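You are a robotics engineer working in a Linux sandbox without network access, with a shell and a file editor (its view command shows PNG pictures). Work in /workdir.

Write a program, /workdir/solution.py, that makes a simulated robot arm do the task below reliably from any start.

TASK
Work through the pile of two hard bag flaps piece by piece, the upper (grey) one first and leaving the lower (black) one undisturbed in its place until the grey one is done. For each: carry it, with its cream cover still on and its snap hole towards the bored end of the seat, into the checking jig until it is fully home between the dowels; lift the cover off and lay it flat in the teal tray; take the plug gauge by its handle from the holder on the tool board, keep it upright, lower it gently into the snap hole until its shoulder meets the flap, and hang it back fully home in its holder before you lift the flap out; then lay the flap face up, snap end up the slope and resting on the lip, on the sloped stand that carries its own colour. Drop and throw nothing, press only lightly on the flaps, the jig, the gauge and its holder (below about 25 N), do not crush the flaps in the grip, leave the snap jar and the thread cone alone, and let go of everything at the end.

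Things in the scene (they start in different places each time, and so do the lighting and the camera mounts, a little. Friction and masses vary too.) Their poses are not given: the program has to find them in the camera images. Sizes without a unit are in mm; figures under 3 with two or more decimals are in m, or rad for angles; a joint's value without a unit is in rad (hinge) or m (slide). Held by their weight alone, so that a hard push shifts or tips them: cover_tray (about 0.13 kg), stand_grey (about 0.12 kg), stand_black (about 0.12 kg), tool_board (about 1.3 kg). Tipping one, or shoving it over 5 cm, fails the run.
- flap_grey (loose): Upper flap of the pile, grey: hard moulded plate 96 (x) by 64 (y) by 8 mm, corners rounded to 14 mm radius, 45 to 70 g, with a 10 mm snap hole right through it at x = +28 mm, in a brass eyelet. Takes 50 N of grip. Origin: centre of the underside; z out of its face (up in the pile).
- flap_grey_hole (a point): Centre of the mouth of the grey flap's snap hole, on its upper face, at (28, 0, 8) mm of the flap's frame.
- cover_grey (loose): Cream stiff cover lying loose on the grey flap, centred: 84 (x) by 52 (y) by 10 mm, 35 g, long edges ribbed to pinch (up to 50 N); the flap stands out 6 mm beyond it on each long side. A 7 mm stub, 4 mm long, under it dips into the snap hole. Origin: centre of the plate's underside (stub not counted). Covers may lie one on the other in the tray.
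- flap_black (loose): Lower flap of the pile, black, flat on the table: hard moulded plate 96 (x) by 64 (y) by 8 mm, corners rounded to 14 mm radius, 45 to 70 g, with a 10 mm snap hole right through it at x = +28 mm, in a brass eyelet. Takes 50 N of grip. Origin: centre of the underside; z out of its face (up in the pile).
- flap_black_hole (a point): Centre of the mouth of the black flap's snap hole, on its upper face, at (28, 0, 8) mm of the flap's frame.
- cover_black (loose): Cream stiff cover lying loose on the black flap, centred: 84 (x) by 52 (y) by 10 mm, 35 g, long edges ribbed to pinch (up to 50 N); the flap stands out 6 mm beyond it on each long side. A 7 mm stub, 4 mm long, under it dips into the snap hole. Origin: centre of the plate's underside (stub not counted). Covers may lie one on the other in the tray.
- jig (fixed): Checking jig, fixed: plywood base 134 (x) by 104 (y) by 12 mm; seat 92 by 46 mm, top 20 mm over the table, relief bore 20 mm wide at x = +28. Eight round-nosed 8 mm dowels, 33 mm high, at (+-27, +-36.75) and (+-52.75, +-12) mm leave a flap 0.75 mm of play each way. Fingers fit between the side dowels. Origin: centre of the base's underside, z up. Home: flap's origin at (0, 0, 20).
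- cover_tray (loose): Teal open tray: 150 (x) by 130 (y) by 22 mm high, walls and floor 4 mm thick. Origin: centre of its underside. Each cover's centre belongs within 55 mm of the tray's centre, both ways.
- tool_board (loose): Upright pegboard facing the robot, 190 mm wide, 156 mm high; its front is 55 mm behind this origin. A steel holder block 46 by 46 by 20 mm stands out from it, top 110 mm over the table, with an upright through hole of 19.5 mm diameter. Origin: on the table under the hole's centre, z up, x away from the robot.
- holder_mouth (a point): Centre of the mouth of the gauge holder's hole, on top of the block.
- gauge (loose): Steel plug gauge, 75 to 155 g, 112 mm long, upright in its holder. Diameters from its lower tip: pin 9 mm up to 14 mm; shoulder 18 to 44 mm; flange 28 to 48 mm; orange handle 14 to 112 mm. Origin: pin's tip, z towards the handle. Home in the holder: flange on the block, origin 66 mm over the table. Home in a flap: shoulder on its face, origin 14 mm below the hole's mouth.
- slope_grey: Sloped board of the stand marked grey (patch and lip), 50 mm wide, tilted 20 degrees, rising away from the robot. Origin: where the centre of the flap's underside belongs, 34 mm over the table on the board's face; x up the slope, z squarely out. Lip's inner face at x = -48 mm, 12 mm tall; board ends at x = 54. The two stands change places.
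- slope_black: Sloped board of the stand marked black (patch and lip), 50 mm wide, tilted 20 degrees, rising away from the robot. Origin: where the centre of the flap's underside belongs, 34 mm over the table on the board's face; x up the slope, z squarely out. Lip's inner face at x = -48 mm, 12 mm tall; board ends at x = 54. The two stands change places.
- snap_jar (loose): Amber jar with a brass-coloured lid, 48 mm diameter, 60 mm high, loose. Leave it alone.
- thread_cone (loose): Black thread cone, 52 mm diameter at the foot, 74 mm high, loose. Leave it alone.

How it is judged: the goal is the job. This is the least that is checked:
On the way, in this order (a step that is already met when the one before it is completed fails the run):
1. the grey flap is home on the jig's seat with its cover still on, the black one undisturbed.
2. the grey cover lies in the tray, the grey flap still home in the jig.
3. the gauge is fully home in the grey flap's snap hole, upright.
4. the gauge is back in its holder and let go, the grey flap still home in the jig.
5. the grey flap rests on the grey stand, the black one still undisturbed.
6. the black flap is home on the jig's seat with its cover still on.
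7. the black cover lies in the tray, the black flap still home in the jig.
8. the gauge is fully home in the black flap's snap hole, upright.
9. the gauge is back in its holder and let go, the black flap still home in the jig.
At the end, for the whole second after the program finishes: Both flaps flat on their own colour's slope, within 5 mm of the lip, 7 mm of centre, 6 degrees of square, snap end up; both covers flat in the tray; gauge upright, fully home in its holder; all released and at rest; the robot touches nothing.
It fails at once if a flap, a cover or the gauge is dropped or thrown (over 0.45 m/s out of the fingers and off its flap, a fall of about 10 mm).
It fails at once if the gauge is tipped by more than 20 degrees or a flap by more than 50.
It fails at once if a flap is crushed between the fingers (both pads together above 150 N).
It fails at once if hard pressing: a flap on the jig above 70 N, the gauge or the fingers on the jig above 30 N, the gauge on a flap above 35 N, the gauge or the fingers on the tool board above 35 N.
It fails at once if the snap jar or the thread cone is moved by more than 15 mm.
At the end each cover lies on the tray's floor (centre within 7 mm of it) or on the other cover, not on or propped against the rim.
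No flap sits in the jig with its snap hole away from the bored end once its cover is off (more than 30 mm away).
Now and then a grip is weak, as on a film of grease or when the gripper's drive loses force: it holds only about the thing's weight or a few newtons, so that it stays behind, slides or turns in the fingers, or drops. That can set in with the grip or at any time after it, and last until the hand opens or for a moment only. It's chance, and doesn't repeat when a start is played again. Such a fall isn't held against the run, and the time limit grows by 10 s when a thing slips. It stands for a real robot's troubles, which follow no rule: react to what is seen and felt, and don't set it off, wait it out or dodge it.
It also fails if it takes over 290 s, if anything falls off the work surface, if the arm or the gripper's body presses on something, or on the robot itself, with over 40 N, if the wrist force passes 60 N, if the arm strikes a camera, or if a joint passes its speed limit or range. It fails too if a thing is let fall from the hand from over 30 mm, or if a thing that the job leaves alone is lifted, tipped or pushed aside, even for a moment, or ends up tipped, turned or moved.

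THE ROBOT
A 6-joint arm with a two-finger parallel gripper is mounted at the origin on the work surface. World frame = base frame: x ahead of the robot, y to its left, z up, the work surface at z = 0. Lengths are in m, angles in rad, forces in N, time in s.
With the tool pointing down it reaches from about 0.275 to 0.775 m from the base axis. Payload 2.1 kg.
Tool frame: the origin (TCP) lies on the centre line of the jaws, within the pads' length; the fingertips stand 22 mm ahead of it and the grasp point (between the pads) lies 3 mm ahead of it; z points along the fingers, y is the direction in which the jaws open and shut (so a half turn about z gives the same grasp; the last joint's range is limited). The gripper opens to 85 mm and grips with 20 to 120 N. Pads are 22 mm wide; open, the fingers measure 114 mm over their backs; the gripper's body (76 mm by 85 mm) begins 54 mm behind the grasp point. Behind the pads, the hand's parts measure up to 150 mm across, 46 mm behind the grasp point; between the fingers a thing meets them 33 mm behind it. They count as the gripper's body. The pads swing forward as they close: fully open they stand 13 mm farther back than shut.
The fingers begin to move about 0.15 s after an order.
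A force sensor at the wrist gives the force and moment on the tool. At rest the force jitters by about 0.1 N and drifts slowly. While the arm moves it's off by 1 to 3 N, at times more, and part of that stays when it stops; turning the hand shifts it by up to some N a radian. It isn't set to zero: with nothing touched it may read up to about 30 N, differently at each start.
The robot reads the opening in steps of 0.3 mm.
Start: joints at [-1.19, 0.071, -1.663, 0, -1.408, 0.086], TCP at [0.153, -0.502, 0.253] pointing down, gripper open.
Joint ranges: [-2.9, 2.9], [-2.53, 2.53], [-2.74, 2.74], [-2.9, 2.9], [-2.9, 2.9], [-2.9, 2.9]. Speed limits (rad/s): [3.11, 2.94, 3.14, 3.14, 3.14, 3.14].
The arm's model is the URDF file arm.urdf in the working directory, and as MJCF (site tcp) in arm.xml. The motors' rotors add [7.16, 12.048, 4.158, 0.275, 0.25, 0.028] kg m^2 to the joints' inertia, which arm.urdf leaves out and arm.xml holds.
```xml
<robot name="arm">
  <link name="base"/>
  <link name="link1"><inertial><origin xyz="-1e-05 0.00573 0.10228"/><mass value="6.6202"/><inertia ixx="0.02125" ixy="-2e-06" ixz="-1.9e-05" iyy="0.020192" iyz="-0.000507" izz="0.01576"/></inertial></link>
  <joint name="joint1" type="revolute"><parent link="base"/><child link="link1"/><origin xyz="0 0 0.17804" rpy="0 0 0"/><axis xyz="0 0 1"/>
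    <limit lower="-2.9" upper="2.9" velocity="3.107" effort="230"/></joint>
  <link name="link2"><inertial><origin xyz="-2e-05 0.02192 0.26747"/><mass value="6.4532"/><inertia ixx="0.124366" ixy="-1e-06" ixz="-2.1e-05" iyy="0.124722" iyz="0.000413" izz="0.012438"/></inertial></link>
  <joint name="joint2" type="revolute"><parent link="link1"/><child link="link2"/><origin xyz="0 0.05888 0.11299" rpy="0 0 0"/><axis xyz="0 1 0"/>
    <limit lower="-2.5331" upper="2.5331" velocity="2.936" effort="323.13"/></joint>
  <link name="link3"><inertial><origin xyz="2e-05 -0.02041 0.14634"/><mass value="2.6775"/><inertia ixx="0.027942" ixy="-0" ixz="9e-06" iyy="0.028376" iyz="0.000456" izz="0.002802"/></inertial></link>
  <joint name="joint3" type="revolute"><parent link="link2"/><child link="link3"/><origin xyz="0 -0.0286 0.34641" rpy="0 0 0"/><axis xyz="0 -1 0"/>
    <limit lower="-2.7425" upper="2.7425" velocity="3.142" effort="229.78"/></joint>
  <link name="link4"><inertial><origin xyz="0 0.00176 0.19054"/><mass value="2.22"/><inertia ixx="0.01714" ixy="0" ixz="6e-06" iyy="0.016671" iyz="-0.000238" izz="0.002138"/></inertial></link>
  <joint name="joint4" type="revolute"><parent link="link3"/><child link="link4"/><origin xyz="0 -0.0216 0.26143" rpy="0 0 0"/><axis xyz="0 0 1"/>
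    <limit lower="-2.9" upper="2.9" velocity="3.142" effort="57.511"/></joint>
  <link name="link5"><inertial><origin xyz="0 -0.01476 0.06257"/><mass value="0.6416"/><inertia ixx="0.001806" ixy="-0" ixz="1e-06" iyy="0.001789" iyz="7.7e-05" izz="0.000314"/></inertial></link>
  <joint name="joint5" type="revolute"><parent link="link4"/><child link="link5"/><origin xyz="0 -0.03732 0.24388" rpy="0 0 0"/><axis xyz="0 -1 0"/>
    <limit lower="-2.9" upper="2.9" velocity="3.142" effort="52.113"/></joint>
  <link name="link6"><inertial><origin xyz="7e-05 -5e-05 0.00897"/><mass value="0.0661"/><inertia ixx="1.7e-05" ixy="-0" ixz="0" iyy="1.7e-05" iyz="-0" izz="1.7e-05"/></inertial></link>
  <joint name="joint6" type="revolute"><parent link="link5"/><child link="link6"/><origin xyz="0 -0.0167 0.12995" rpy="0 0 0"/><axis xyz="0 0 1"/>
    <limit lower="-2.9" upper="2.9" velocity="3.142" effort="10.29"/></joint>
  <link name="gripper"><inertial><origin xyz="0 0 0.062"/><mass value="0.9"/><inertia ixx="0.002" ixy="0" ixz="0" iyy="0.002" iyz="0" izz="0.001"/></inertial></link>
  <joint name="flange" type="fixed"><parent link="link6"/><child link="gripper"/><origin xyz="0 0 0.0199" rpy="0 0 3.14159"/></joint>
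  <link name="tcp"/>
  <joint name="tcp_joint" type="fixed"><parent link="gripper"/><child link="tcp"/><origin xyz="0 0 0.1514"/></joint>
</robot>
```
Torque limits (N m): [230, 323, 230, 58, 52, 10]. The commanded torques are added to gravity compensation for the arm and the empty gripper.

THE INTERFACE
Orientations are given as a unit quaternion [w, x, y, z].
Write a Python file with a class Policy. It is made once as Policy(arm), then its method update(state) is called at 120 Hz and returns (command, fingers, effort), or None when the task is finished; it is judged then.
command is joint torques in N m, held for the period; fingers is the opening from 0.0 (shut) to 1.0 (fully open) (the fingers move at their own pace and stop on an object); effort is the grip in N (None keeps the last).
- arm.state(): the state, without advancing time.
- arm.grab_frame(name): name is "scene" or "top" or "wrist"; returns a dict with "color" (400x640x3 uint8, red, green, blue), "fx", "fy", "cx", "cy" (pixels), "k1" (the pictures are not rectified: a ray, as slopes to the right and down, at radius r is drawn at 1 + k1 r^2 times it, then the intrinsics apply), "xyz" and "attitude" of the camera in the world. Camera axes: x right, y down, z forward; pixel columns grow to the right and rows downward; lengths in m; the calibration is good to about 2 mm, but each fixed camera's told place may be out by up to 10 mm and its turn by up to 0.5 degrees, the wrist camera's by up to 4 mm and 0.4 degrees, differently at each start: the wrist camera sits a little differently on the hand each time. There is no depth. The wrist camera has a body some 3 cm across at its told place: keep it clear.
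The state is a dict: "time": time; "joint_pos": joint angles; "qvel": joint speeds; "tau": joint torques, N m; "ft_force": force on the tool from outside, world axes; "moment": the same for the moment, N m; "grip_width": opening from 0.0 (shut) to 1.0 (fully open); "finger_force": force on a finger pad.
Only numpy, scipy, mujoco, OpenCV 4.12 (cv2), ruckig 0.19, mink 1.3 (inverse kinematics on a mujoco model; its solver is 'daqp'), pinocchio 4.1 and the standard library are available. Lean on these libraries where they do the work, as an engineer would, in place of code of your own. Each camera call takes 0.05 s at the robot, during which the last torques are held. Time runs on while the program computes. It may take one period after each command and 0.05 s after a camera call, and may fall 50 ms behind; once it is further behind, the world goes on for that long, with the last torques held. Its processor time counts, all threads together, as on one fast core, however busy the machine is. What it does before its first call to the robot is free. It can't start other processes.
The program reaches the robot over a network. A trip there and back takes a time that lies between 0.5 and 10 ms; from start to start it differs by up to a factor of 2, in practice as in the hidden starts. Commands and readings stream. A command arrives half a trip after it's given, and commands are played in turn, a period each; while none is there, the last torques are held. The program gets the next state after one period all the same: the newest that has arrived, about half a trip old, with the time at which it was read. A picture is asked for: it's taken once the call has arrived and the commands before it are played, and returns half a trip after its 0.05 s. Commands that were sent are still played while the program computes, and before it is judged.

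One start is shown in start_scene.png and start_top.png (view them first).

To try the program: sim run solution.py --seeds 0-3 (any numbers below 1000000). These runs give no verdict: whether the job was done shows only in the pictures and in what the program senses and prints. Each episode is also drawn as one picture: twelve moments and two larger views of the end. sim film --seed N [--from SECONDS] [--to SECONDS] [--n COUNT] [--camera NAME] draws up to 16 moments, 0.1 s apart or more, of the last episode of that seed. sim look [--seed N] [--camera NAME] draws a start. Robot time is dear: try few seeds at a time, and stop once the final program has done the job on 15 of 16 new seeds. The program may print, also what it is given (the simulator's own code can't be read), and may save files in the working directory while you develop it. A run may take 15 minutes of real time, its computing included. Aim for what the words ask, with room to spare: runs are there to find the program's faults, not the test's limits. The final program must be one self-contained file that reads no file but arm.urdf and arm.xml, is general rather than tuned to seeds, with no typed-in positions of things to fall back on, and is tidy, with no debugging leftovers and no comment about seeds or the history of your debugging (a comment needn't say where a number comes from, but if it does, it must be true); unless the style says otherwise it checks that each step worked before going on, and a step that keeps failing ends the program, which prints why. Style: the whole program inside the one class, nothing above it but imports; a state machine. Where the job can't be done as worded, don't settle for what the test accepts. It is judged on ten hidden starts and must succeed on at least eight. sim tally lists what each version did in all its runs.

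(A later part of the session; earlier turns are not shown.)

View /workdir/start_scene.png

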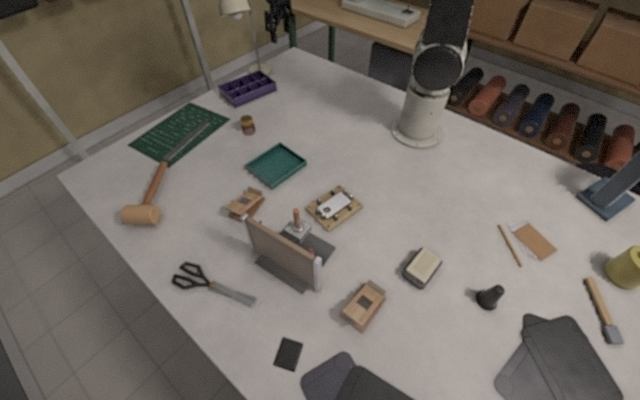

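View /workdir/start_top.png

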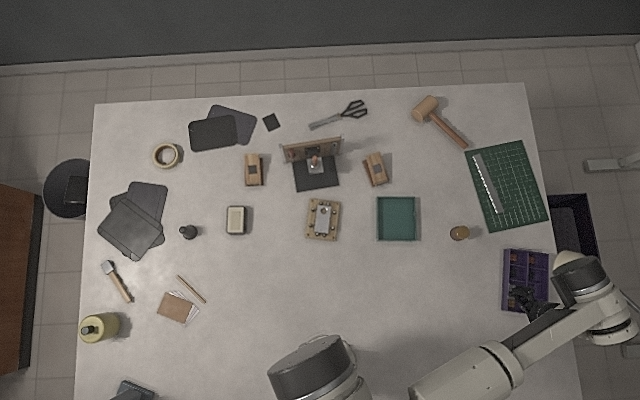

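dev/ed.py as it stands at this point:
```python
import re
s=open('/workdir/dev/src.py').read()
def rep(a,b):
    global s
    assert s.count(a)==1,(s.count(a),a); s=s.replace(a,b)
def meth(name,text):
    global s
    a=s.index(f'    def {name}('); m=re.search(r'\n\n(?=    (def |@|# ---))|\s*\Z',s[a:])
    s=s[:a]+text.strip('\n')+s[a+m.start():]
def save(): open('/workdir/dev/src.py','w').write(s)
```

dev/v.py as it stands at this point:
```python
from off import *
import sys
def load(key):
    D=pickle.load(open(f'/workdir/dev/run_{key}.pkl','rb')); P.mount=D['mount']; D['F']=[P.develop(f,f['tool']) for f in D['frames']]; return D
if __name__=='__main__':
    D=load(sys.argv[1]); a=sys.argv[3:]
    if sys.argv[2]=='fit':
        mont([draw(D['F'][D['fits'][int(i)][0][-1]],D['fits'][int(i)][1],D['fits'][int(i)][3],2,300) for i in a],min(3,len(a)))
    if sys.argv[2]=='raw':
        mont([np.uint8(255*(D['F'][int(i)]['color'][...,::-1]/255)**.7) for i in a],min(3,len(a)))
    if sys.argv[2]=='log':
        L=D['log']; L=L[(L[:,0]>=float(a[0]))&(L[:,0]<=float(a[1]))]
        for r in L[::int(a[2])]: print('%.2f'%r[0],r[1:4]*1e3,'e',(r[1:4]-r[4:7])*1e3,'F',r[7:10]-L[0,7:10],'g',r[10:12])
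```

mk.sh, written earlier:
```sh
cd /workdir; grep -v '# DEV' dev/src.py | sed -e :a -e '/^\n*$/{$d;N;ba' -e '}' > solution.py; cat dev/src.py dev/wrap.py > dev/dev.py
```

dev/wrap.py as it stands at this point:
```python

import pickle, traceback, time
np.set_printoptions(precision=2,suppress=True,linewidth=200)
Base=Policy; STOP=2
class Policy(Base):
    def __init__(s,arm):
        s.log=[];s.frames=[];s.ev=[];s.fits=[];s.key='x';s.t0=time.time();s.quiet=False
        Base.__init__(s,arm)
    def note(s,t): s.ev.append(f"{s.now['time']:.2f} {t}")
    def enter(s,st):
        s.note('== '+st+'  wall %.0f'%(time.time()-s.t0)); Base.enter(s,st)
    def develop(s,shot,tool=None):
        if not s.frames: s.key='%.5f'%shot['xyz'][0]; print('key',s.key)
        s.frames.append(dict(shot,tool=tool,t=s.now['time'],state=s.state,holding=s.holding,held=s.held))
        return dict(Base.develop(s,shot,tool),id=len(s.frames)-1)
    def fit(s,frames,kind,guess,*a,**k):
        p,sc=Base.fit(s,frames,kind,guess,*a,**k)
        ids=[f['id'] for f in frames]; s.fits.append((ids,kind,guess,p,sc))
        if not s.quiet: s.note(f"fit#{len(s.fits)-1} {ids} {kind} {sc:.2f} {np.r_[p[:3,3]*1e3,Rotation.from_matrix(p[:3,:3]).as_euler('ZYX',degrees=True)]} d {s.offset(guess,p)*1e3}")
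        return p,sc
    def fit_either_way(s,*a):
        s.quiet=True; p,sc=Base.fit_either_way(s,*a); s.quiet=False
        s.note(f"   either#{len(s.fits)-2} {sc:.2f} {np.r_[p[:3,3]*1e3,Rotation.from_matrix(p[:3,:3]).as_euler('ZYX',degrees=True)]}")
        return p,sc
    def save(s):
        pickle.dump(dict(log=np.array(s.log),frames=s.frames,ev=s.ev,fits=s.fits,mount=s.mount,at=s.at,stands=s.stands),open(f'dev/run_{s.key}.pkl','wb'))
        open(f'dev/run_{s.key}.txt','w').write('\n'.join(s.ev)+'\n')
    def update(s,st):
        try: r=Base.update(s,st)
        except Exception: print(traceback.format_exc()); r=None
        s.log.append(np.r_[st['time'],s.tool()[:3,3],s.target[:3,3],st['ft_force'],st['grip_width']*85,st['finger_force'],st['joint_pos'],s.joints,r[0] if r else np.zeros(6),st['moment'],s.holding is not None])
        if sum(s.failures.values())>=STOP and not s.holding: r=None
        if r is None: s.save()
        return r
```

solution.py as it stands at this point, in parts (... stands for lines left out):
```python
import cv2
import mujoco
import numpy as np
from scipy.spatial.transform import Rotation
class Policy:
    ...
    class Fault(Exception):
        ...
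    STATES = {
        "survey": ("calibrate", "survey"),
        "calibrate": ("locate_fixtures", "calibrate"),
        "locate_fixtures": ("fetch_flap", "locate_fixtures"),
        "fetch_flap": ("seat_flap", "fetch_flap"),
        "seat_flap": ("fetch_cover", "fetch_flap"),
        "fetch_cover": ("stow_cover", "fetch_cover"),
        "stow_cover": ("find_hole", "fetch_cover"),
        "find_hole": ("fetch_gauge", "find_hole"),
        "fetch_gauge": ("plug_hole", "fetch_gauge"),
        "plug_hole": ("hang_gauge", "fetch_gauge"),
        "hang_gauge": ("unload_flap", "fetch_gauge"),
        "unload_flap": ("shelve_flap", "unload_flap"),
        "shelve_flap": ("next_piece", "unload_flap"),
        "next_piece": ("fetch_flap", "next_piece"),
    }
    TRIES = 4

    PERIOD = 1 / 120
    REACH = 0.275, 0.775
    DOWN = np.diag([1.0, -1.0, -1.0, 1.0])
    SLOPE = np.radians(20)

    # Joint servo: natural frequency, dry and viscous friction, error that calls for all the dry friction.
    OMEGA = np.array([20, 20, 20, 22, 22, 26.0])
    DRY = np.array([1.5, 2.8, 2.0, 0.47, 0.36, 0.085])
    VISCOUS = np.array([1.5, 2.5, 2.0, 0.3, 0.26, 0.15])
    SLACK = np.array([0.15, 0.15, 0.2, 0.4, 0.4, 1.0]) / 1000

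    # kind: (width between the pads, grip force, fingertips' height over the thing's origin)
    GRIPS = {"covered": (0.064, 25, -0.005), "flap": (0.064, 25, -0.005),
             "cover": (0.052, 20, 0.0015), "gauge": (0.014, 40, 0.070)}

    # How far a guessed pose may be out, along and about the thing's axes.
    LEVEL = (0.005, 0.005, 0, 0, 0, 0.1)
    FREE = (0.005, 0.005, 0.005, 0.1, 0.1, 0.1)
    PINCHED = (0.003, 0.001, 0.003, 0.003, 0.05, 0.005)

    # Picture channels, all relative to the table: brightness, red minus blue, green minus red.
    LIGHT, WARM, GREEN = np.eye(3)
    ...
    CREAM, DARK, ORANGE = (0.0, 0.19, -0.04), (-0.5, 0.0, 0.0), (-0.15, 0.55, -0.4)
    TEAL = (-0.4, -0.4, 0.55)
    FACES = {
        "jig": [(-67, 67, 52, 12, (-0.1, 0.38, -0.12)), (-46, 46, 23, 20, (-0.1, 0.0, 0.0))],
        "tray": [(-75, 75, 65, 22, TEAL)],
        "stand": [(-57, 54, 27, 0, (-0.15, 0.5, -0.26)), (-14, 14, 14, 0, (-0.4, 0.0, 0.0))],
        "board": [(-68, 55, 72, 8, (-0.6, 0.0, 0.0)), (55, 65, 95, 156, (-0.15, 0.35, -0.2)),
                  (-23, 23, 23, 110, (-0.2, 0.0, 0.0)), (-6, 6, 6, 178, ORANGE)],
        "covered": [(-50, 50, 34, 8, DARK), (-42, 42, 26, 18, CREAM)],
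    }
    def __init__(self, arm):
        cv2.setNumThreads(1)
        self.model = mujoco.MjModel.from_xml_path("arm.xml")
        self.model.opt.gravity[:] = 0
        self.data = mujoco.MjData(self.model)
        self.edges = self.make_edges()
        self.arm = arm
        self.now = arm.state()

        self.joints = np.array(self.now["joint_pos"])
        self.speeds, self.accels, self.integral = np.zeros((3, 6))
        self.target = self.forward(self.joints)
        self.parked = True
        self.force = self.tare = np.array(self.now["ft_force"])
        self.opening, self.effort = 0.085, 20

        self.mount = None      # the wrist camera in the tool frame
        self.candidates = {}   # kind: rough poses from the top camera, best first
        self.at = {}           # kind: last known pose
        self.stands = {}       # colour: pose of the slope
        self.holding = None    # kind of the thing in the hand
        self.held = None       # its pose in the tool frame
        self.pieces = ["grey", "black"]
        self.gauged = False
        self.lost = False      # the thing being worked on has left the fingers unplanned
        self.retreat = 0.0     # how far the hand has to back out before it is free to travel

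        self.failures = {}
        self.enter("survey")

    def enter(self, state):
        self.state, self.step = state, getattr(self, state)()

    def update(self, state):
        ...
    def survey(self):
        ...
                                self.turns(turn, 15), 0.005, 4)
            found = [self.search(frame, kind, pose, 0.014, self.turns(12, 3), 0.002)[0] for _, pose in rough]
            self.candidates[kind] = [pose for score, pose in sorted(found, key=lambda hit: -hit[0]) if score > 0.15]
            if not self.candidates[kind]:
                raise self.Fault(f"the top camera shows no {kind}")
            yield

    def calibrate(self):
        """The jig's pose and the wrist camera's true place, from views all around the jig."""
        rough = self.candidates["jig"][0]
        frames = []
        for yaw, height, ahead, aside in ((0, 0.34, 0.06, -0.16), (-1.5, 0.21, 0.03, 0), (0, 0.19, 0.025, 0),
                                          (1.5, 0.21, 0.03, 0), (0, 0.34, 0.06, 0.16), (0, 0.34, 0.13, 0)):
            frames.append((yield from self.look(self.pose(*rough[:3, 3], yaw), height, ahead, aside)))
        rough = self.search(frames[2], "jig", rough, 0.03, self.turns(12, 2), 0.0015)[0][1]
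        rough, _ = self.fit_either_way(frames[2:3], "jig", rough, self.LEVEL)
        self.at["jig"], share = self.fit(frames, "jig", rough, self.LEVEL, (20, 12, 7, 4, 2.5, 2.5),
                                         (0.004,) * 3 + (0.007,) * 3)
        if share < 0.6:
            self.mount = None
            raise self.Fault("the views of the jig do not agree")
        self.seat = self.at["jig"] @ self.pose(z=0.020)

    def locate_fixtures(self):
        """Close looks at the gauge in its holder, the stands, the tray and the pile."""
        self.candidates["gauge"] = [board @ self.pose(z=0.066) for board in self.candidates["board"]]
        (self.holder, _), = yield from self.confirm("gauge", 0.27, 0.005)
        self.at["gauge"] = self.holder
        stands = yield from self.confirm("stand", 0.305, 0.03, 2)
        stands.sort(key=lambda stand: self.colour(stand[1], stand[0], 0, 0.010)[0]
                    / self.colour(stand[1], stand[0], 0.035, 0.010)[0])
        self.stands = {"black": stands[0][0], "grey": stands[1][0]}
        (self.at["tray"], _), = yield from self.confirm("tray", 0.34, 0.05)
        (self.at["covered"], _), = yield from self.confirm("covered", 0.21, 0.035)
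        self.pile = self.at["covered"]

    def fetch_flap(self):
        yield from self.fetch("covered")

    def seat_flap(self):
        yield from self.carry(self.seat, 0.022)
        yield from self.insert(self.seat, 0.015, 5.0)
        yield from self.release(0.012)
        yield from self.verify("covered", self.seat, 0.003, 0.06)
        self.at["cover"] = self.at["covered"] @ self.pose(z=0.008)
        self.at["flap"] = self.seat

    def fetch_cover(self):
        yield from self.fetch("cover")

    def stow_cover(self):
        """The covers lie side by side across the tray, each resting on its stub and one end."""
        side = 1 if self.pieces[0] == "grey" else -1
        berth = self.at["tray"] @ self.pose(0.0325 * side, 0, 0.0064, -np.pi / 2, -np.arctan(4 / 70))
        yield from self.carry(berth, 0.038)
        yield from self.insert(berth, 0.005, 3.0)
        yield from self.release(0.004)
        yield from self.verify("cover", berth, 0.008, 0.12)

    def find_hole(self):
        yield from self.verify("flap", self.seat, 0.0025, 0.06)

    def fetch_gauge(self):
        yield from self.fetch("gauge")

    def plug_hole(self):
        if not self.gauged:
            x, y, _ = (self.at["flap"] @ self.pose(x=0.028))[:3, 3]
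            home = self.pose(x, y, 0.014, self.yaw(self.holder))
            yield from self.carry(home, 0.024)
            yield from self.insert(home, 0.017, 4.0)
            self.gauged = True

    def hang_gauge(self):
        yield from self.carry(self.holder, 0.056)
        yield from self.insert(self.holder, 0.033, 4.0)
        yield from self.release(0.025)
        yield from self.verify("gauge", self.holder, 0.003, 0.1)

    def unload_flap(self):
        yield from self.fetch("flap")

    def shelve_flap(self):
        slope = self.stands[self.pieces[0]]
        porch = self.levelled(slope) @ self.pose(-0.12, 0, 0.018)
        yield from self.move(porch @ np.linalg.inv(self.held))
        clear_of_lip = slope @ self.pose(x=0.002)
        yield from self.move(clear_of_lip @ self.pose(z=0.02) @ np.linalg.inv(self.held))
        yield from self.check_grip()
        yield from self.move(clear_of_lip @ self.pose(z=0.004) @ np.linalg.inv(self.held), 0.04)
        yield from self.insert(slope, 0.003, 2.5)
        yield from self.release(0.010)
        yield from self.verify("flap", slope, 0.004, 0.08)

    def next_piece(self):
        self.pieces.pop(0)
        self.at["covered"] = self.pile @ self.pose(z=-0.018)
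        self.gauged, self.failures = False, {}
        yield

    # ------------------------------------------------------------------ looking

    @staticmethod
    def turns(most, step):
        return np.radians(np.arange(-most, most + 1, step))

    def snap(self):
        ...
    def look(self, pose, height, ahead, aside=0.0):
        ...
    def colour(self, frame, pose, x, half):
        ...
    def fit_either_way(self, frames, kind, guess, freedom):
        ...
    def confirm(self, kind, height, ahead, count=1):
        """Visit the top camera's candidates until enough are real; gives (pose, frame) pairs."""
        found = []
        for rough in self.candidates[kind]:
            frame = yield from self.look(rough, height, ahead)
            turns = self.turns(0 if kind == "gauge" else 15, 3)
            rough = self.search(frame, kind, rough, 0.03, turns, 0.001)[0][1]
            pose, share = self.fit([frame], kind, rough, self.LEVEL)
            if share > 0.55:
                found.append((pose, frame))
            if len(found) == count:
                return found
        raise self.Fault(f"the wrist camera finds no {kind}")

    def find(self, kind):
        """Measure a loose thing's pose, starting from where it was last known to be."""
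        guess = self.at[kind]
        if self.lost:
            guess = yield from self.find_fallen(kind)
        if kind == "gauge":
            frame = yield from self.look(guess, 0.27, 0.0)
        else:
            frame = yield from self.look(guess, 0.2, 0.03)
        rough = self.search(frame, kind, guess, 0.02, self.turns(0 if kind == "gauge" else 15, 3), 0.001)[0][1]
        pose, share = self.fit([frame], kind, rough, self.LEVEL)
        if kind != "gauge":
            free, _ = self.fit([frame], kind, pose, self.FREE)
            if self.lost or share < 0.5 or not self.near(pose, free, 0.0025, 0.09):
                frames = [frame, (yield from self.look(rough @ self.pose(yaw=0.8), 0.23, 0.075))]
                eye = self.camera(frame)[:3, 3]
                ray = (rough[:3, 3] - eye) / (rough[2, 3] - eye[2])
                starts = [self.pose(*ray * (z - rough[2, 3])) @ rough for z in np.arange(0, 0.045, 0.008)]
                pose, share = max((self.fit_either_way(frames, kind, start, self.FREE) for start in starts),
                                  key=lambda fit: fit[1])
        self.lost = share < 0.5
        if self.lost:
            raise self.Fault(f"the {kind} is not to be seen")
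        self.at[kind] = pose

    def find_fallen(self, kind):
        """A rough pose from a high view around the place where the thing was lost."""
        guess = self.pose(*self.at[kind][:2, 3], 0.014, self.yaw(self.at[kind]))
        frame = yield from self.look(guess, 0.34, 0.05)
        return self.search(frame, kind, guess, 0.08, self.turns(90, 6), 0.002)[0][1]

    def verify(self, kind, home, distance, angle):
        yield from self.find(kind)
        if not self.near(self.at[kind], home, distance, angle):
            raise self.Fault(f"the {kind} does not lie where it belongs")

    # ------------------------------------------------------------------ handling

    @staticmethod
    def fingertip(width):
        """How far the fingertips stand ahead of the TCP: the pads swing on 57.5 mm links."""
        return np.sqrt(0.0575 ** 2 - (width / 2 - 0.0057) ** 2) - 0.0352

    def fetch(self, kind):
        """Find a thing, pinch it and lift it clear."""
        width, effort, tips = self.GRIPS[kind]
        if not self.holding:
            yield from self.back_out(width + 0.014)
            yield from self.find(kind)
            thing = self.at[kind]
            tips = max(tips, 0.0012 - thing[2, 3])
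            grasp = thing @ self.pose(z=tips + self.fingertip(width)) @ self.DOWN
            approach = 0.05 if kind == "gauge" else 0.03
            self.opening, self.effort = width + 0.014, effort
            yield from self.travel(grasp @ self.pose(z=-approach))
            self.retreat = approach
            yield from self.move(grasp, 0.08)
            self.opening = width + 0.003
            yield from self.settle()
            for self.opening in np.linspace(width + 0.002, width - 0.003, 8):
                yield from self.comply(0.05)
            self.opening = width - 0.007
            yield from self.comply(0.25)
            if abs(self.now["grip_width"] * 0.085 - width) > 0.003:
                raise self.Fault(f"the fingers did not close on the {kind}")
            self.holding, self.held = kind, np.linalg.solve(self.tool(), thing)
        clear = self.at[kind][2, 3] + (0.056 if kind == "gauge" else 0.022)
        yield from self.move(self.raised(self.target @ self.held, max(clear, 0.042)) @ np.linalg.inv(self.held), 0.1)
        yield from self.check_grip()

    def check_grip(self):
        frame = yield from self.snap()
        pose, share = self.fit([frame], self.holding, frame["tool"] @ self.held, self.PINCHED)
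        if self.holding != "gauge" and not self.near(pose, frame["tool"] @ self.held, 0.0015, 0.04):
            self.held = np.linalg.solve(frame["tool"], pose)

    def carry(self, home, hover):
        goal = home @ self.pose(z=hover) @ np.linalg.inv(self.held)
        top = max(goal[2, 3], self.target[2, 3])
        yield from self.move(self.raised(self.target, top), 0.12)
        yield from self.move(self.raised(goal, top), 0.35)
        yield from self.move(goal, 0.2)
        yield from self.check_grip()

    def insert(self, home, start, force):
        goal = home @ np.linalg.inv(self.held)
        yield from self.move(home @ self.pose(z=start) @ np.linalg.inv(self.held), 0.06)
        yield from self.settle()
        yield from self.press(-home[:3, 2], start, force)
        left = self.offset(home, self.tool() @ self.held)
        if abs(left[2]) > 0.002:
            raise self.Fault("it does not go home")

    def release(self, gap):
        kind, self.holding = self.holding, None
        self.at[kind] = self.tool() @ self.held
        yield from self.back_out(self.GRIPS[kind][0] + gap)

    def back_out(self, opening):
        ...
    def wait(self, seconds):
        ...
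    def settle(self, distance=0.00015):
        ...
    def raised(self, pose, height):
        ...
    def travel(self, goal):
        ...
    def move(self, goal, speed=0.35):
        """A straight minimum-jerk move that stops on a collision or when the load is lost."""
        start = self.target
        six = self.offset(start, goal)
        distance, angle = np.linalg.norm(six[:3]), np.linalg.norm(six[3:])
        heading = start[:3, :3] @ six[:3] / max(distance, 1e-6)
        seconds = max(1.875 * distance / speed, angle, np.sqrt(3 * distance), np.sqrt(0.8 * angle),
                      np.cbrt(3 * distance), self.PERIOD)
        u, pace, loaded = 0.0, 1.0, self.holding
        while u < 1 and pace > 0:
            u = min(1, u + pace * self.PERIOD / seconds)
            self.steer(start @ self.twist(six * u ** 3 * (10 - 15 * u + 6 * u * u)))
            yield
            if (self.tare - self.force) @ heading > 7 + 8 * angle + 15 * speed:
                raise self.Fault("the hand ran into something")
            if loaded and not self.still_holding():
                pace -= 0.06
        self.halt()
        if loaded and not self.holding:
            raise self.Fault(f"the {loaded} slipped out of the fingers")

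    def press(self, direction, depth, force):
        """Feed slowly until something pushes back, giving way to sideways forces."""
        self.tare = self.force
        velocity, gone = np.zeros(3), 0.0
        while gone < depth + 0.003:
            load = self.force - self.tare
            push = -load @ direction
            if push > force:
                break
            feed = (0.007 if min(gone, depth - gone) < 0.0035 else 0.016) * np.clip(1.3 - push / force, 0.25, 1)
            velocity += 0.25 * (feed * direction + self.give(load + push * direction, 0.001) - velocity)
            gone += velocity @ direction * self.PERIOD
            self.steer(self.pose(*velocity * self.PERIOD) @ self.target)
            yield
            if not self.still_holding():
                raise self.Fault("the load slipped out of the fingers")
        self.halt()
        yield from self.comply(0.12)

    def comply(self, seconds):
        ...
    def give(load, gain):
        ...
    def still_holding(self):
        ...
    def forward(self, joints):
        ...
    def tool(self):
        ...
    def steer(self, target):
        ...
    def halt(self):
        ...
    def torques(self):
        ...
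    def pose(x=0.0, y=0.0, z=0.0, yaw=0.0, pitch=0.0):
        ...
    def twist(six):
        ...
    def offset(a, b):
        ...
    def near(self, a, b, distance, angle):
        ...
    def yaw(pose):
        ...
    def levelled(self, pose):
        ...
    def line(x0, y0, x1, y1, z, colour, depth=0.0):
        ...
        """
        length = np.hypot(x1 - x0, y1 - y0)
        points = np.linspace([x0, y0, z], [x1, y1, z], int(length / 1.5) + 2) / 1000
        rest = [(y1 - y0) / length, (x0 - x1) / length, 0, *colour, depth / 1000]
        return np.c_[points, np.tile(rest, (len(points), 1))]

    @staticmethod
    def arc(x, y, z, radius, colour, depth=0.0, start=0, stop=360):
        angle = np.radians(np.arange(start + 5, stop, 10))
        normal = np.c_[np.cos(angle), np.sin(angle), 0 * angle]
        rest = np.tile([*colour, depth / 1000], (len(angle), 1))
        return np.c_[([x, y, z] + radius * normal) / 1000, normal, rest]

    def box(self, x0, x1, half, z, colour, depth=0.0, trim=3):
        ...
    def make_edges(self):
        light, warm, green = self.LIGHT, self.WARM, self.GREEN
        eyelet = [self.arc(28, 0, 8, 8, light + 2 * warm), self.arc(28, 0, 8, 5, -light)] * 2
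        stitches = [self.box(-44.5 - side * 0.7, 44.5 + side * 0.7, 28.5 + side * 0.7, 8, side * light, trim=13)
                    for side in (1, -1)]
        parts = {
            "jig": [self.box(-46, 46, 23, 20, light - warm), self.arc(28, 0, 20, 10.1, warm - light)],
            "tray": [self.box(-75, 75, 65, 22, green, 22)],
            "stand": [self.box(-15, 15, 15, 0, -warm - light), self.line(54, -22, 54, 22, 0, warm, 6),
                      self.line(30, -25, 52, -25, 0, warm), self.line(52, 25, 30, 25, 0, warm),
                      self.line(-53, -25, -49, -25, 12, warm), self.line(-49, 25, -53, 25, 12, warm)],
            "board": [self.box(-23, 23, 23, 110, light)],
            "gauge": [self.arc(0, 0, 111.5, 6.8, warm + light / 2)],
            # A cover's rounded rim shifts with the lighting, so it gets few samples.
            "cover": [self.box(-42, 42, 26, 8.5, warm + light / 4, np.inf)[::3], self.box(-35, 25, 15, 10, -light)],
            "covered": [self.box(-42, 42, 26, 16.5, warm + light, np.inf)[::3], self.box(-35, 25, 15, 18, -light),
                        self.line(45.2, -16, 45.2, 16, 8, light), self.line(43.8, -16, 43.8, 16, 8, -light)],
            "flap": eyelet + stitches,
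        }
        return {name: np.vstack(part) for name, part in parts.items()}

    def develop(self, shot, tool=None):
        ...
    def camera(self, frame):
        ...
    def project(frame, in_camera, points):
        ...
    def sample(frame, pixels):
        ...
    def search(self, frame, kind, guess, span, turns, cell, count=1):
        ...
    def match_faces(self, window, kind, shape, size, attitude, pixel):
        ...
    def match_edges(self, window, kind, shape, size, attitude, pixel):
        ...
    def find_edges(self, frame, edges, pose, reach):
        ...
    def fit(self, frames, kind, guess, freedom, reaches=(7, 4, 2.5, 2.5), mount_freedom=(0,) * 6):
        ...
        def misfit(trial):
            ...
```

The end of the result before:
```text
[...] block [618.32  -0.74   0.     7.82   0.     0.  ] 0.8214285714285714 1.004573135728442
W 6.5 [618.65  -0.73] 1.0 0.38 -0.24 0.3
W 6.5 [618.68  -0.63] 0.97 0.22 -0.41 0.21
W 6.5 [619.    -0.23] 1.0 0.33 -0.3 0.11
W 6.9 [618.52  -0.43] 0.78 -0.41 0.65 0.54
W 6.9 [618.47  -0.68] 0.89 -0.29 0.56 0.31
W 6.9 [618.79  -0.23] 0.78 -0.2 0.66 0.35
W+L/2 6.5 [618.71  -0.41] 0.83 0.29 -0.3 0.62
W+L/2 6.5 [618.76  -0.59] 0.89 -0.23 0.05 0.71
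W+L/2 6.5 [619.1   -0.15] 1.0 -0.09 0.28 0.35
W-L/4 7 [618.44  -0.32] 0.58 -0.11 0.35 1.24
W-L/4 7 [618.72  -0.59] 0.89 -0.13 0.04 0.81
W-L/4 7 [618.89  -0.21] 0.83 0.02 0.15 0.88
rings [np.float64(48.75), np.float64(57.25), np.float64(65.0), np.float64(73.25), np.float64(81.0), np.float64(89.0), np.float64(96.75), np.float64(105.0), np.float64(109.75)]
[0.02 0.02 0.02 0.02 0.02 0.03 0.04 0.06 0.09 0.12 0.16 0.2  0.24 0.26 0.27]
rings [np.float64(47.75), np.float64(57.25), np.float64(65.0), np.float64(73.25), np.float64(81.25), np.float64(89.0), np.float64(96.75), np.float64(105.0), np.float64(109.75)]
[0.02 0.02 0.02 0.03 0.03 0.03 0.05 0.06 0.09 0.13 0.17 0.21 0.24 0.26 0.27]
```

```bash
cd /workdir/dev; python3 - <<'E'
import ed
from ed import *
rep("TRIES = 4","TRIES = 6")
rep('''            "board": [self.box(-23, 23, 23, 110, light)],
            "gauge": [self.arc(0, 0, 111.5, 6.8, warm + light / 2)],
''','''            "gauge": [self.arc(0, 0, 111, 6.6, warm)],
            "held gauge": grooves + [self.arc(0, 0, 111, 6.6, warm, 90, 250), self.arc(0, 0, 49, 7, warm, -50, 40)] * 3,
''')
rep("        parts = {\n","""        grooves = [self.arc(0, 0, z + side * 0.9, 7, side * light, -40, 30)
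                   for z in range(57, 106, 8) for side in (1, -1)]
        parts = {
""")
rep("colour, depth=0.0, start=0, stop=360):","colour, start=0, stop=360):"); rep("np.tile([*colour, depth / 1000], (len(angle), 1))","np.tile([*colour, 0], (len(angle), 1))")
meth('fit_either_way','''
    def best_fit(self, frames, kind, guesses, freedom):
        return max((self.fit(frames, kind, guess, freedom) for guess in guesses), key=lambda fit: fit[1])

    def spot(self, frame, kind, guess):
        """Pose and edge agreement of a thing that lies near a guess and at its height, either way round."""
        turns = [0] if kind == "gauge" else self.turns(18, 3)
        if kind in ("jig", "covered", "cover", "flap"):
            turns = np.r_[turns, turns + np.pi]
        (_, rough), = self.search(frame, kind, guess, 0.03, turns, 0.0015)
        return self.fit([frame], kind, rough, self.LEVEL)
''')
rep('''            turns = self.turns(0 if kind == "gauge" else 15, 3)
            rough = self.search(frame, kind, rough, 0.03, turns, 0.001)[0][1]
            pose, share = self.fit([frame], kind, rough, self.LEVEL)
''','''            pose, share = self.spot(frame, kind, rough)
''')
meth('calibrate','''
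    def calibrate(self):
        """The jig's pose and the wrist camera's true place, from views all around the jig."""
        rough = self.candidates["jig"][0]
        frames = []
        for yaw, height, ahead, aside in ((-1.4, 0.33, 0.12, -0.1), (-1.4, 0.21, 0.03, 0), (0, 0.19, 0.025, 0),
                                          (1.4, 0.21, 0.03, 0), (0.6, 0.34, 0.08, -0.14)):
            frames.append((yield from self.look(self.pose(*rough[:3, 3], yaw), height, ahead, aside)))
        rough, _ = self.spot(frames[2], "jig", rough)
        jig, share = self.fit(frames, "jig", rough, self.LEVEL, (20, 12, 7, 4, 2.5, 2.5), self.MOUNT)
        if share < 0.6:
            self.mount = None
            raise self.Fault("the views of the jig do not agree")
        self.seat = jig @ self.pose(z=0.020)
''')
rep("    PINCHED =","    MOUNT = (0.004, 0.004, 0.004, 0.007, 0.007, 0.007)\n    PINCHED =")
meth('find','''
    def find(self, kind):
        """Measure a loose thing's pose, starting from where it was last known to be."""
        guess = self.at[kind]
        if kind == "gauge":
            pose, share = self.spot((yield from self.look(guess, 0.27, 0.0)), kind, guess)
        else:
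            if self.fallen:
                guess = yield from self.find_fallen(kind)
            frame = yield from self.look(guess, 0.2, 0.03)
            pose, share = self.spot(frame, kind, guess)
            free, _ = self.fit([frame], kind, pose, self.FREE)
            if self.fallen or share < 0.55 or not self.near(pose, free, 0.003, 0.14):
                self.fallen = True
                frames = [frame, (yield from self.look(pose @ self.pose(yaw=0.6), 0.24, 0.08))]
                guesses = [self.pose(z=z) @ start for start in (pose, free) for z in (0, -0.006, 0.006)]
                pose, share = self.best_fit(frames, kind, guesses, self.FREE)
        if share < 0.5:
            raise self.Fault(f"the {kind} is not to be seen")
        self.at[kind] = pose
''')
meth('find_fallen','''
    def find_fallen(self, kind):
        """A rough pose from a high view around the place where the thing was lost."""
        place = self.pose(*self.at[kind][:2, 3], 0, self.yaw(self.at[kind]))
        frame = yield from self.look(place, 0.34, 0.05)
        hits = [hit for z in (0, 0.016, 0.032) for _, hit in
                self.search(frame, kind, self.pose(z=z) @ place, 0.09, self.turns(180, 8), 0.002, 5)]
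        fits = [self.fit([frame], kind, hit, self.TUMBLED) for hit in hits]
        fits = [fit for fit in fits if not any(self.near(fit[0], other, 0.014, 0.5) for other in self.others)]
        return max(fits, key=lambda fit: fit[1], default=(place,))[0]
''')
rep("    MOUNT =","    TUMBLED = (0.01, 0.01, 0.015, 0.3, 0.3, 0.2)\n    MOUNT =")
meth('verify','''
    def verify(self, kind, home, distance, angle):
        yield from self.find(kind)
        if not self.near(self.at[kind], home, distance, angle):
            raise self.Fault(f"the {kind} does not lie where it belongs")
        self.fallen = False
''')
rep("        self.lost = False      # the thing being worked on has left the fingers unplanned\n","""        self.weak = False      # the pads press with far less than the force asked for
        self.fallen = False    # the thing being worked on may lie anyhow
        self.others = []       # poses of its look-alikes
""")
rep('''        self.pile = self.at["covered"]
''','''        self.others = [self.at["covered"] @ self.pose(z=-0.018)]
''')
rep('''        yield from self.verify("cover", berth, 0.008, 0.12)
''','''        yield from self.verify("cover", berth, 0.008, 0.14)
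        self.others.append(berth)
''')
meth('next_piece','''
    def next_piece(self):
        self.others.append(self.stands[self.pieces.pop(0)])
        self.at["covered"] = self.others.pop(0)
        self.gauged, self.failures = False, {}
        yield
''')
meth('seat_flap','''
    def seat_flap(self):
        yield from self.carry(self.seat, 0.022)
        yield from self.insert(self.seat, 0.015)
        yield from self.release(0.012)
        yield from self.verify("covered", self.seat, 0.004, 0.15)
        self.at["cover"] = self.at["covered"] @ self.pose(z=0.008)
        self.at["flap"] = self.seat
''')
rep("self.carry(berth, 0.038)","self.carry(berth, 0.012)"); rep("self.insert(berth, 0.005, 3.0)","self.insert(berth, 0.004)")
meth('plug_hole','''
    def plug_hole(self):
        if not self.gauged:
            x, y, z = (self.at["flap"] @ self.pose(x=0.028))[:3, 3]
            home = self.pose(x, y, z - 0.006, self.yaw(self.holder))
            yield from self.carry(home, 0.024)
            yield from self.insert(home, 0.0165)
            self.at["gauge"], self.gauged = home, True
''')
rep('''"plug_hole": ("hang_gauge", "fetch_gauge"),
        "hang_gauge": ("unload_flap", "fetch_gauge"),''','''"plug_hole": ("withdraw_gauge", "fetch_gauge"),
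        "withdraw_gauge": ("hang_gauge", "withdraw_gauge"),
        "hang_gauge": ("unload_flap", "withdraw_gauge"),''')
meth('plug_hole','''
    def plug_hole(self):
        x, y, z = (self.at["flap"] @ self.pose(x=0.028))[:3, 3]
        home = self.pose(x, y, z - 0.006, self.yaw(self.holder))
        yield from self.carry(home, 0.024)
        yield from self.insert(home, 0.0165)
        self.at["gauge"] = home

    def withdraw_gauge(self):
        yield from self.fetch("gauge")
''')
rep("        self.gauged = False\n",""); rep("self.gauged, self.failures = False, {}","self.failures = {}")
rep("self.insert(self.holder, 0.033, 4.0)","self.insert(self.holder, 0.0325)"); rep("self.carry(self.holder, 0.056)","self.carry(self.holder, 0.054)")
meth('shelve_flap','''
    def shelve_flap(self):
        """The stand is entered from the front, which keeps the hand away from the tool board."""
        slope = self.stands[self.pieces[0]]
        if self.offset(self.levelled(slope), self.load())[0] < -0.04:
            yield from self.bring(self.levelled(slope) @ self.pose(-0.12, 0, 0.018))
        yield from self.bring(slope @ self.pose(0.002, 0, 0.02))
        yield from self.check_grip()
        yield from self.bring(slope @ self.pose(0.002, 0, 0.005), 0.05)
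        yield from self.insert(slope @ self.pose(x=0.0002), 0.0035)
        yield from self.release(0.010)
        yield from self.verify("flap", slope, 0.004, 0.08)
''')
meth('fetch','''
    def load(self):
        """Where the thing in the hand is meant to be."""
        return self.target @ self.held

    def bring(self, pose, speed=0.35):
        yield from self.move(pose @ np.linalg.inv(self.held), speed)

    def fetch(self, kind):
        """Lift a thing clear in a sound grip; from an unsound one it is put back."""
        if not self.holding:
            yield from self.pinch(kind)
        origin = self.at[kind]
        height = 0.120 if kind == "gauge" else max(0.042, origin[2, 3] + 0.022 + 0.05 * np.arccos(min(origin[2, 2], 1)))
        yield from self.bring(self.raised(self.load(), height), 0.2)
        slid = yield from self.check_grip()
        if slid or self.weak:
            entry = max(0.0, self.offset(origin, self.load())[2])
            yield from self.insert(origin, min(entry, 0.033 if kind == "gauge" else 0.015))
            yield from self.release(0.010)
            raise self.Fault(f"the grip on the {kind} is unsound; put it back")

    def pinch(self, kind):
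        width, self.effort, tips = self.GRIPS[kind]
        yield from self.back_out(width + 0.010)
        yield from self.find(kind)
        thing = self.at[kind]
        tips = max(tips, 0.0012 + abs(thing[2, 1]) * (width / 2 + 0.007) - thing[2, 3])
        along = (0, 0.008, -0.008)[self.failures.get(self.state, 0) % 3] if self.fallen else 0
        grasp = thing @ self.pose(along, 0, tips + self.fingertip(width)) @ self.DOWN
        approach = 0.05 if kind == "gauge" else 0.03
        self.opening = width + 0.011
        yield from self.travel(grasp @ self.pose(z=-approach))
        self.retreat = approach
        if self.fallen:
            yield from self.settle()
            yield from self.press(grasp[:3, 2], approach, 0)
        else:
            yield from self.move(grasp, 0.09)
        self.opening = width + 0.003
        yield from self.settle()
        for opening in np.linspace(width + 0.002, width - 0.003, 8):
            self.opening = opening
            yield from self.comply(0.05)
        self.opening = width - 0.007  # wide enough that a cover is not caught if its flap slips out
        yield from self.comply(0.2)
        if abs(self.now["grip_width"] * self.STROKE - width) > 0.003:
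            raise self.Fault(f"the fingers did not close on the {kind}")
        self.holding, self.held, self.weak = kind, np.linalg.solve(self.tool(), thing), False
        self.held[1, 3] = 0  # the pads centre it
''')
meth('check_grip','''
    def check_grip(self):
        """Look at the thing in the hand; if it has moved there, note its new pose and give True."""
        frame = yield from self.snap()
        kind, tool = self.holding, frame["tool"]
        if not self.feel():
            raise self.Fault(f"the {kind} slipped out of the fingers")
        model, enough, distance, angle, slide = (("held gauge", 0.7, 0.001, 0.02, 0.036) if kind == "gauge"
                                                 else (kind, 0.45, 0.002, 0.05, 0.009))
        pose, share = self.fit([frame], model, tool @ self.held, self.PINCHED)
        if share < enough or not self.near(pose, tool @ self.held, distance, angle):
            pivot = self.pose(z=0.012)
            guesses = [tool @ pivot @ self.pose(pitch=pitch) @ self.pose(z=z) @ np.linalg.solve(pivot, self.held)
                       for pitch in np.linspace(-0.4, 0.4, 9) for z in np.arange(-slide / 3, slide, 0.003)]
            other, other_share = self.best_fit([frame], model, guesses, self.PINCHED)
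            if other_share > share + 0.05:
                pose, share = other, other_share
        if share < 0.75 * enough or self.near(pose, tool @ self.held, distance, angle):
            return False
        self.held = np.linalg.solve(tool, pose)
        return True
''')
meth('carry','''
    def carry(self, home, hover):
        """Bring the load level and across, then down to hover over its home."""
        goal = home @ self.pose(z=hover)
        height = max(goal[2, 3], self.load()[2, 3])
        yield from self.bring(self.raised(self.load(), height), 0.12)
        yield from self.bring(self.raised(goal, height))
        yield from self.check_grip()
        if height > goal[2, 3] + 0.005:
            yield from self.bring(goal, 0.15)
            yield from self.check_grip()
''')
meth('insert','''
    def insert(self, home, entry):
        """Feel the load home from a height just above first contact, hunting about if it is blocked."""
        for x, y in self.HUNT:
            yield from self.bring(home @ self.pose(x / 1000, y / 1000, entry), 0.06)
            yield from self.settle()
            touched = yield from self.press(-home[:3, 2], self.offset(home, self.load())[2], 0.003)
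            if self.holding == "gauge" or not touched or abs(self.offset(home, self.load())[2]) > 0.001:
                yield from self.check_grip()
            if self.offset(home, self.load())[2] < 0.0025:
                return
            yield from self.bring(self.load() @ self.pose(z=0.0025), 0.05)
        raise self.Fault(f"the {self.holding} does not go home")
''')
rep('''    # How far a guessed''','''    # Shifts in mm to try when an insertion is blocked; the pads fix y better than x.
    HUNT = ((0, 0), (0.8, 0), (-0.8, 0), (0, 0.7), (0, -0.7), (1.6, 0), (-1.6, 0))

    # How far a guessed''')
rep('''            if loaded and not self.still_holding():
                pace -= 0.06
''','''            if loaded and (not self.feel() or (self.weak and heading[2] > 0.9 and distance > 0.02)):
                pace -= 0.07
            elif loaded and self.weak and heading[2] < -0.9:
                pace = max(0.4, pace - 0.07)
''')
rep('''"""A straight minimum-jerk move that stops on a collision or when the load is lost."""''','''"""A straight minimum-jerk move that stops on a collision or when the load is lost.

        If the grip is felt to weaken, a lift is broken off and a descent slowed.
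        """''')
rep("        u, pace, loaded = 0.0, 1.0, self.holding\n","        u, pace, braking, loaded = 0.0, 1.0, False, self.holding\n")
rep('''                pace -= 0.07
            elif loaded and self.weak and heading[2] < -0.9:
''','''                braking = True
            if braking:
                pace -= 0.07
            elif loaded and self.weak and heading[2] < -0.9:
''')
meth('press','''
    def press(self, direction, depth, beyond):
        """Feed slowly, giving way to sideways forces; True if something pushed back before the end."""
        self.tare = self.force
        velocity, gone, push, loaded = np.zeros(3), 0.0, 0.0, self.holding
        while gone < depth + beyond and push < self.TOUCH:
            feed = 0.007 if min(gone, depth - gone) < 0.003 else 0.018
            feed *= np.clip(1.3 - push / self.TOUCH, 0.25, 1)
            sideways = self.force - self.tare + push * direction
            velocity += 0.25 * (feed * direction + self.give(sideways, 0.001) - velocity)
            gone += velocity @ direction * self.PERIOD
            self.steer(self.pose(*velocity * self.PERIOD) @ self.target)
            yield
            push = (self.tare - self.force) @ direction
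            if loaded and not self.feel():
                raise self.Fault(f"the {loaded} slipped out of the fingers")
        self.halt()
        yield from self.comply(0.12)
        self.note(f"press left {(depth - gone) * 1e3:.2f} push {push:.1f}")  # DEV
        return push >= self.TOUCH
''')
meth('still_holding','''
    def feel(self):
        """Read the grip. False once the fingers have closed past the load; notes where it was lost."""
        kind = self.holding
        self.weak = self.now["finger_force"] < 0.5 * self.effort
        if kind and self.now["grip_width"] * self.STROKE < self.GRIPS[kind][0] - 0.004:
            load, self.holding = self.load(), None
            if kind == "gauge":
                hole = self.pose(*(self.at["flap"] @ self.pose(0.028, 0, -0.006))[:3, 3], self.yaw(self.holder))
                self.at[kind] = min(hole, self.holder, key=lambda home: np.hypot(*self.offset(home, load)[:2]))
            elif np.hypot(*self.offset(self.at[kind], load)[:2]) > 0.005:
                self.at[kind], self.fallen = load, True
        return self.holding is not None
''')
rep('''        x, y, z = (self.at["flap"] @ self.pose(x=0.028))[:3, 3]
        home = self.pose(x, y, z - 0.006, self.yaw(self.holder))
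        yield from self.carry(home, 0.024)
        yield from self.insert(home, 0.0165)
        self.at["gauge"] = home
''','''        yield from self.carry(self.hole, 0.024)
        yield from self.insert(self.hole, 0.0165)
        self.at["gauge"] = self.hole
''')
rep('''                hole = self.pose(*(self.at["flap"] @ self.pose(0.028, 0, -0.006))[:3, 3], self.yaw(self.holder))
                self.at[kind] = min(hole,''','''                self.at[kind] = min(self.hole,''')
rep('''self.seat, 0.0025, 0.06)
''','''self.seat, 0.0025, 0.06)
        self.hole = self.pose(*(self.at["flap"] @ self.pose(0.028, 0, -0.006))[:3, 3], self.yaw(self.holder))
''')
rep("        self.at[kind] = self.tool() @ self.held\n        yield from self.back_out","        self.at[kind], self.fallen = self.load(), False\n        yield from self.back_out")
rep("    SLOPE = np.radians(20)\n","    SLOPE = np.radians(20)\n    STROKE = 0.085\n    TOUCH = 3.5  # the push that counts as contact\n")
ed.s=ed.s.replace("= 0.085, ","= self.STROKE, ").replace("/ 0.085","/ self.STROKE")
save()
s=open('wrap.py').read()
s=s.replace("fit_either_way","best_fit").replace("either#{len(s.fits)-2}","best#{len(s.fits)-1}").replace("s.quiet=False\n        s.note","s.quiet=False; s.fits.append(([f['id'] for f in a[0]],a[1],a[2][0],p,sc))\n        s.note").replace("STOP=2","STOP=7")
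s=s.replace("        if r is None: s.save()","        if s.weak!=s.was and s.holding: s.note('WEAK' if s.weak else 'firm')\n        s.was=s.weak\n        if time.time()-s.t0>860: print('wall limit'); r=None\n        if r is None: s.save()").replace("s.quiet=False\n        Base","s.quiet=s.was=False\n        Base")
open('wrap.py','w').write(s)
E
cat > t7.py <<'E'
from v import *
cv2.setNumThreads(1)
D=load('a')
for k in (35,36,37):
    f=D['F'][D['fits'][k][0][0]]; g=D['fits'][k][2]; t=time.time()
    p,sc=P.fit([f],'held gauge',g,P.PINCHED); print(sc,P.offset(g,p)*1e3,time.time()-t)
    print([(round(r[1],2),(P.offset(g,r[0])*1e3)[[0,2,4]]) for r in [P.fit([f],'held gauge',g@P.pose(z=z),P.PINCHED) for z in (-.008,-.003,.003,.008)]])
for k in (0,3,4,5,6,7,12,14,18,32,57,59,63):
    i,kind,_,p,sc=D['fits'][k]; t=time.time(); q,s2=P.spot(D['F'][i[0]],kind,P.pose(.012,-.007)@p); print(kind,round(sc,2),round(s2,2),P.offset(p,q)*1e3,round(time.time()-t,2))
E
python3 t7.py; sh mk.sh
```

```text
0.976878612716763 [-0.63  0.15  0.15  0.4   7.14 -0.  ] 0.05970573425292969
[(np.float64(0.52), array([-0.25, -7.75,  3.54])), (np.float64(0.98), array([-0.65, -0.02,  6.19])), (np.float64(0.98), array([-0.61,  0.36,  8.3 ])), (np.float64(0.57), array([ 0.22, 12.65, 25.2 ]))]
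0.9653179190751445 [-0.94  0.13 -0.9  -0.54  4.28  0.  ] 0.022174358367919922
[(np.float64(0.48), array([ 0.46, -7.31, -1.2 ])), (np.float64(0.95), array([-0.95, -1.06,  3.26])), (np.float64(0.97), array([-0.92, -0.73,  5.27])), (np.float64(0.55), array([-0.6 ,  8.53,  9.23]))]
0.9826589595375722 [-0.66  0.12  0.33  0.2   8.65 -0.  ] 0.022634029388427734
[(np.float64(0.49), array([-0.82, -7.58, 10.03])), (np.float64(0.98), array([-0.67,  0.13,  7.47])), (np.float64(0.98), array([-0.66,  0.46,  9.53])), (np.float64(0.57), array([-0.24, 10.6 , 18.2 ]))]
jig 0.89 0.89 [ 3.06 -3.56  0.    0.    0.   -2.43] 0.14
gauge 0.86 1.0 [-0.05 -0.31  0.    0.    0.   -0.05] 0.02
stand 0.8 0.79 [ 0.   -0.   -0.    0.    0.    0.01] 0.08
stand 0.9 0.9 [-0.    0.    0.   -0.01  0.   -0.04] 0.08
tray 0.98 0.98 [ 0.01 -0.    0.    0.    0.    0.03] 0.12
covered 0.96 0.96 [ 0.  0.  0.  0.  0. -0.] 0.13
covered 0.88 0.88 [-0.  0. -0.  0.  0. -0.] 0.12
cover 0.9 0.9 [-0.    0.   -0.    0.    0.   -0.06] 0.12
cover 0.72 0.72 [ 0.   -0.   -0.    0.   -0.    0.04] 0.12
flap 0.99 0.99 [-0.  0.  0.  0.  0.  0.] 0.14
flap 0.9 0.35 [   0.71    6.07   -0.26  -89.26    0.   -245.23] 0.14
covered 0.94 0.94 [-0.  0.  0.  0.  0. -0.] 0.13
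covered 0.78 0.77 [ 0.01 -0.   -0.   -0.   -0.   -0.04] 0.13
```

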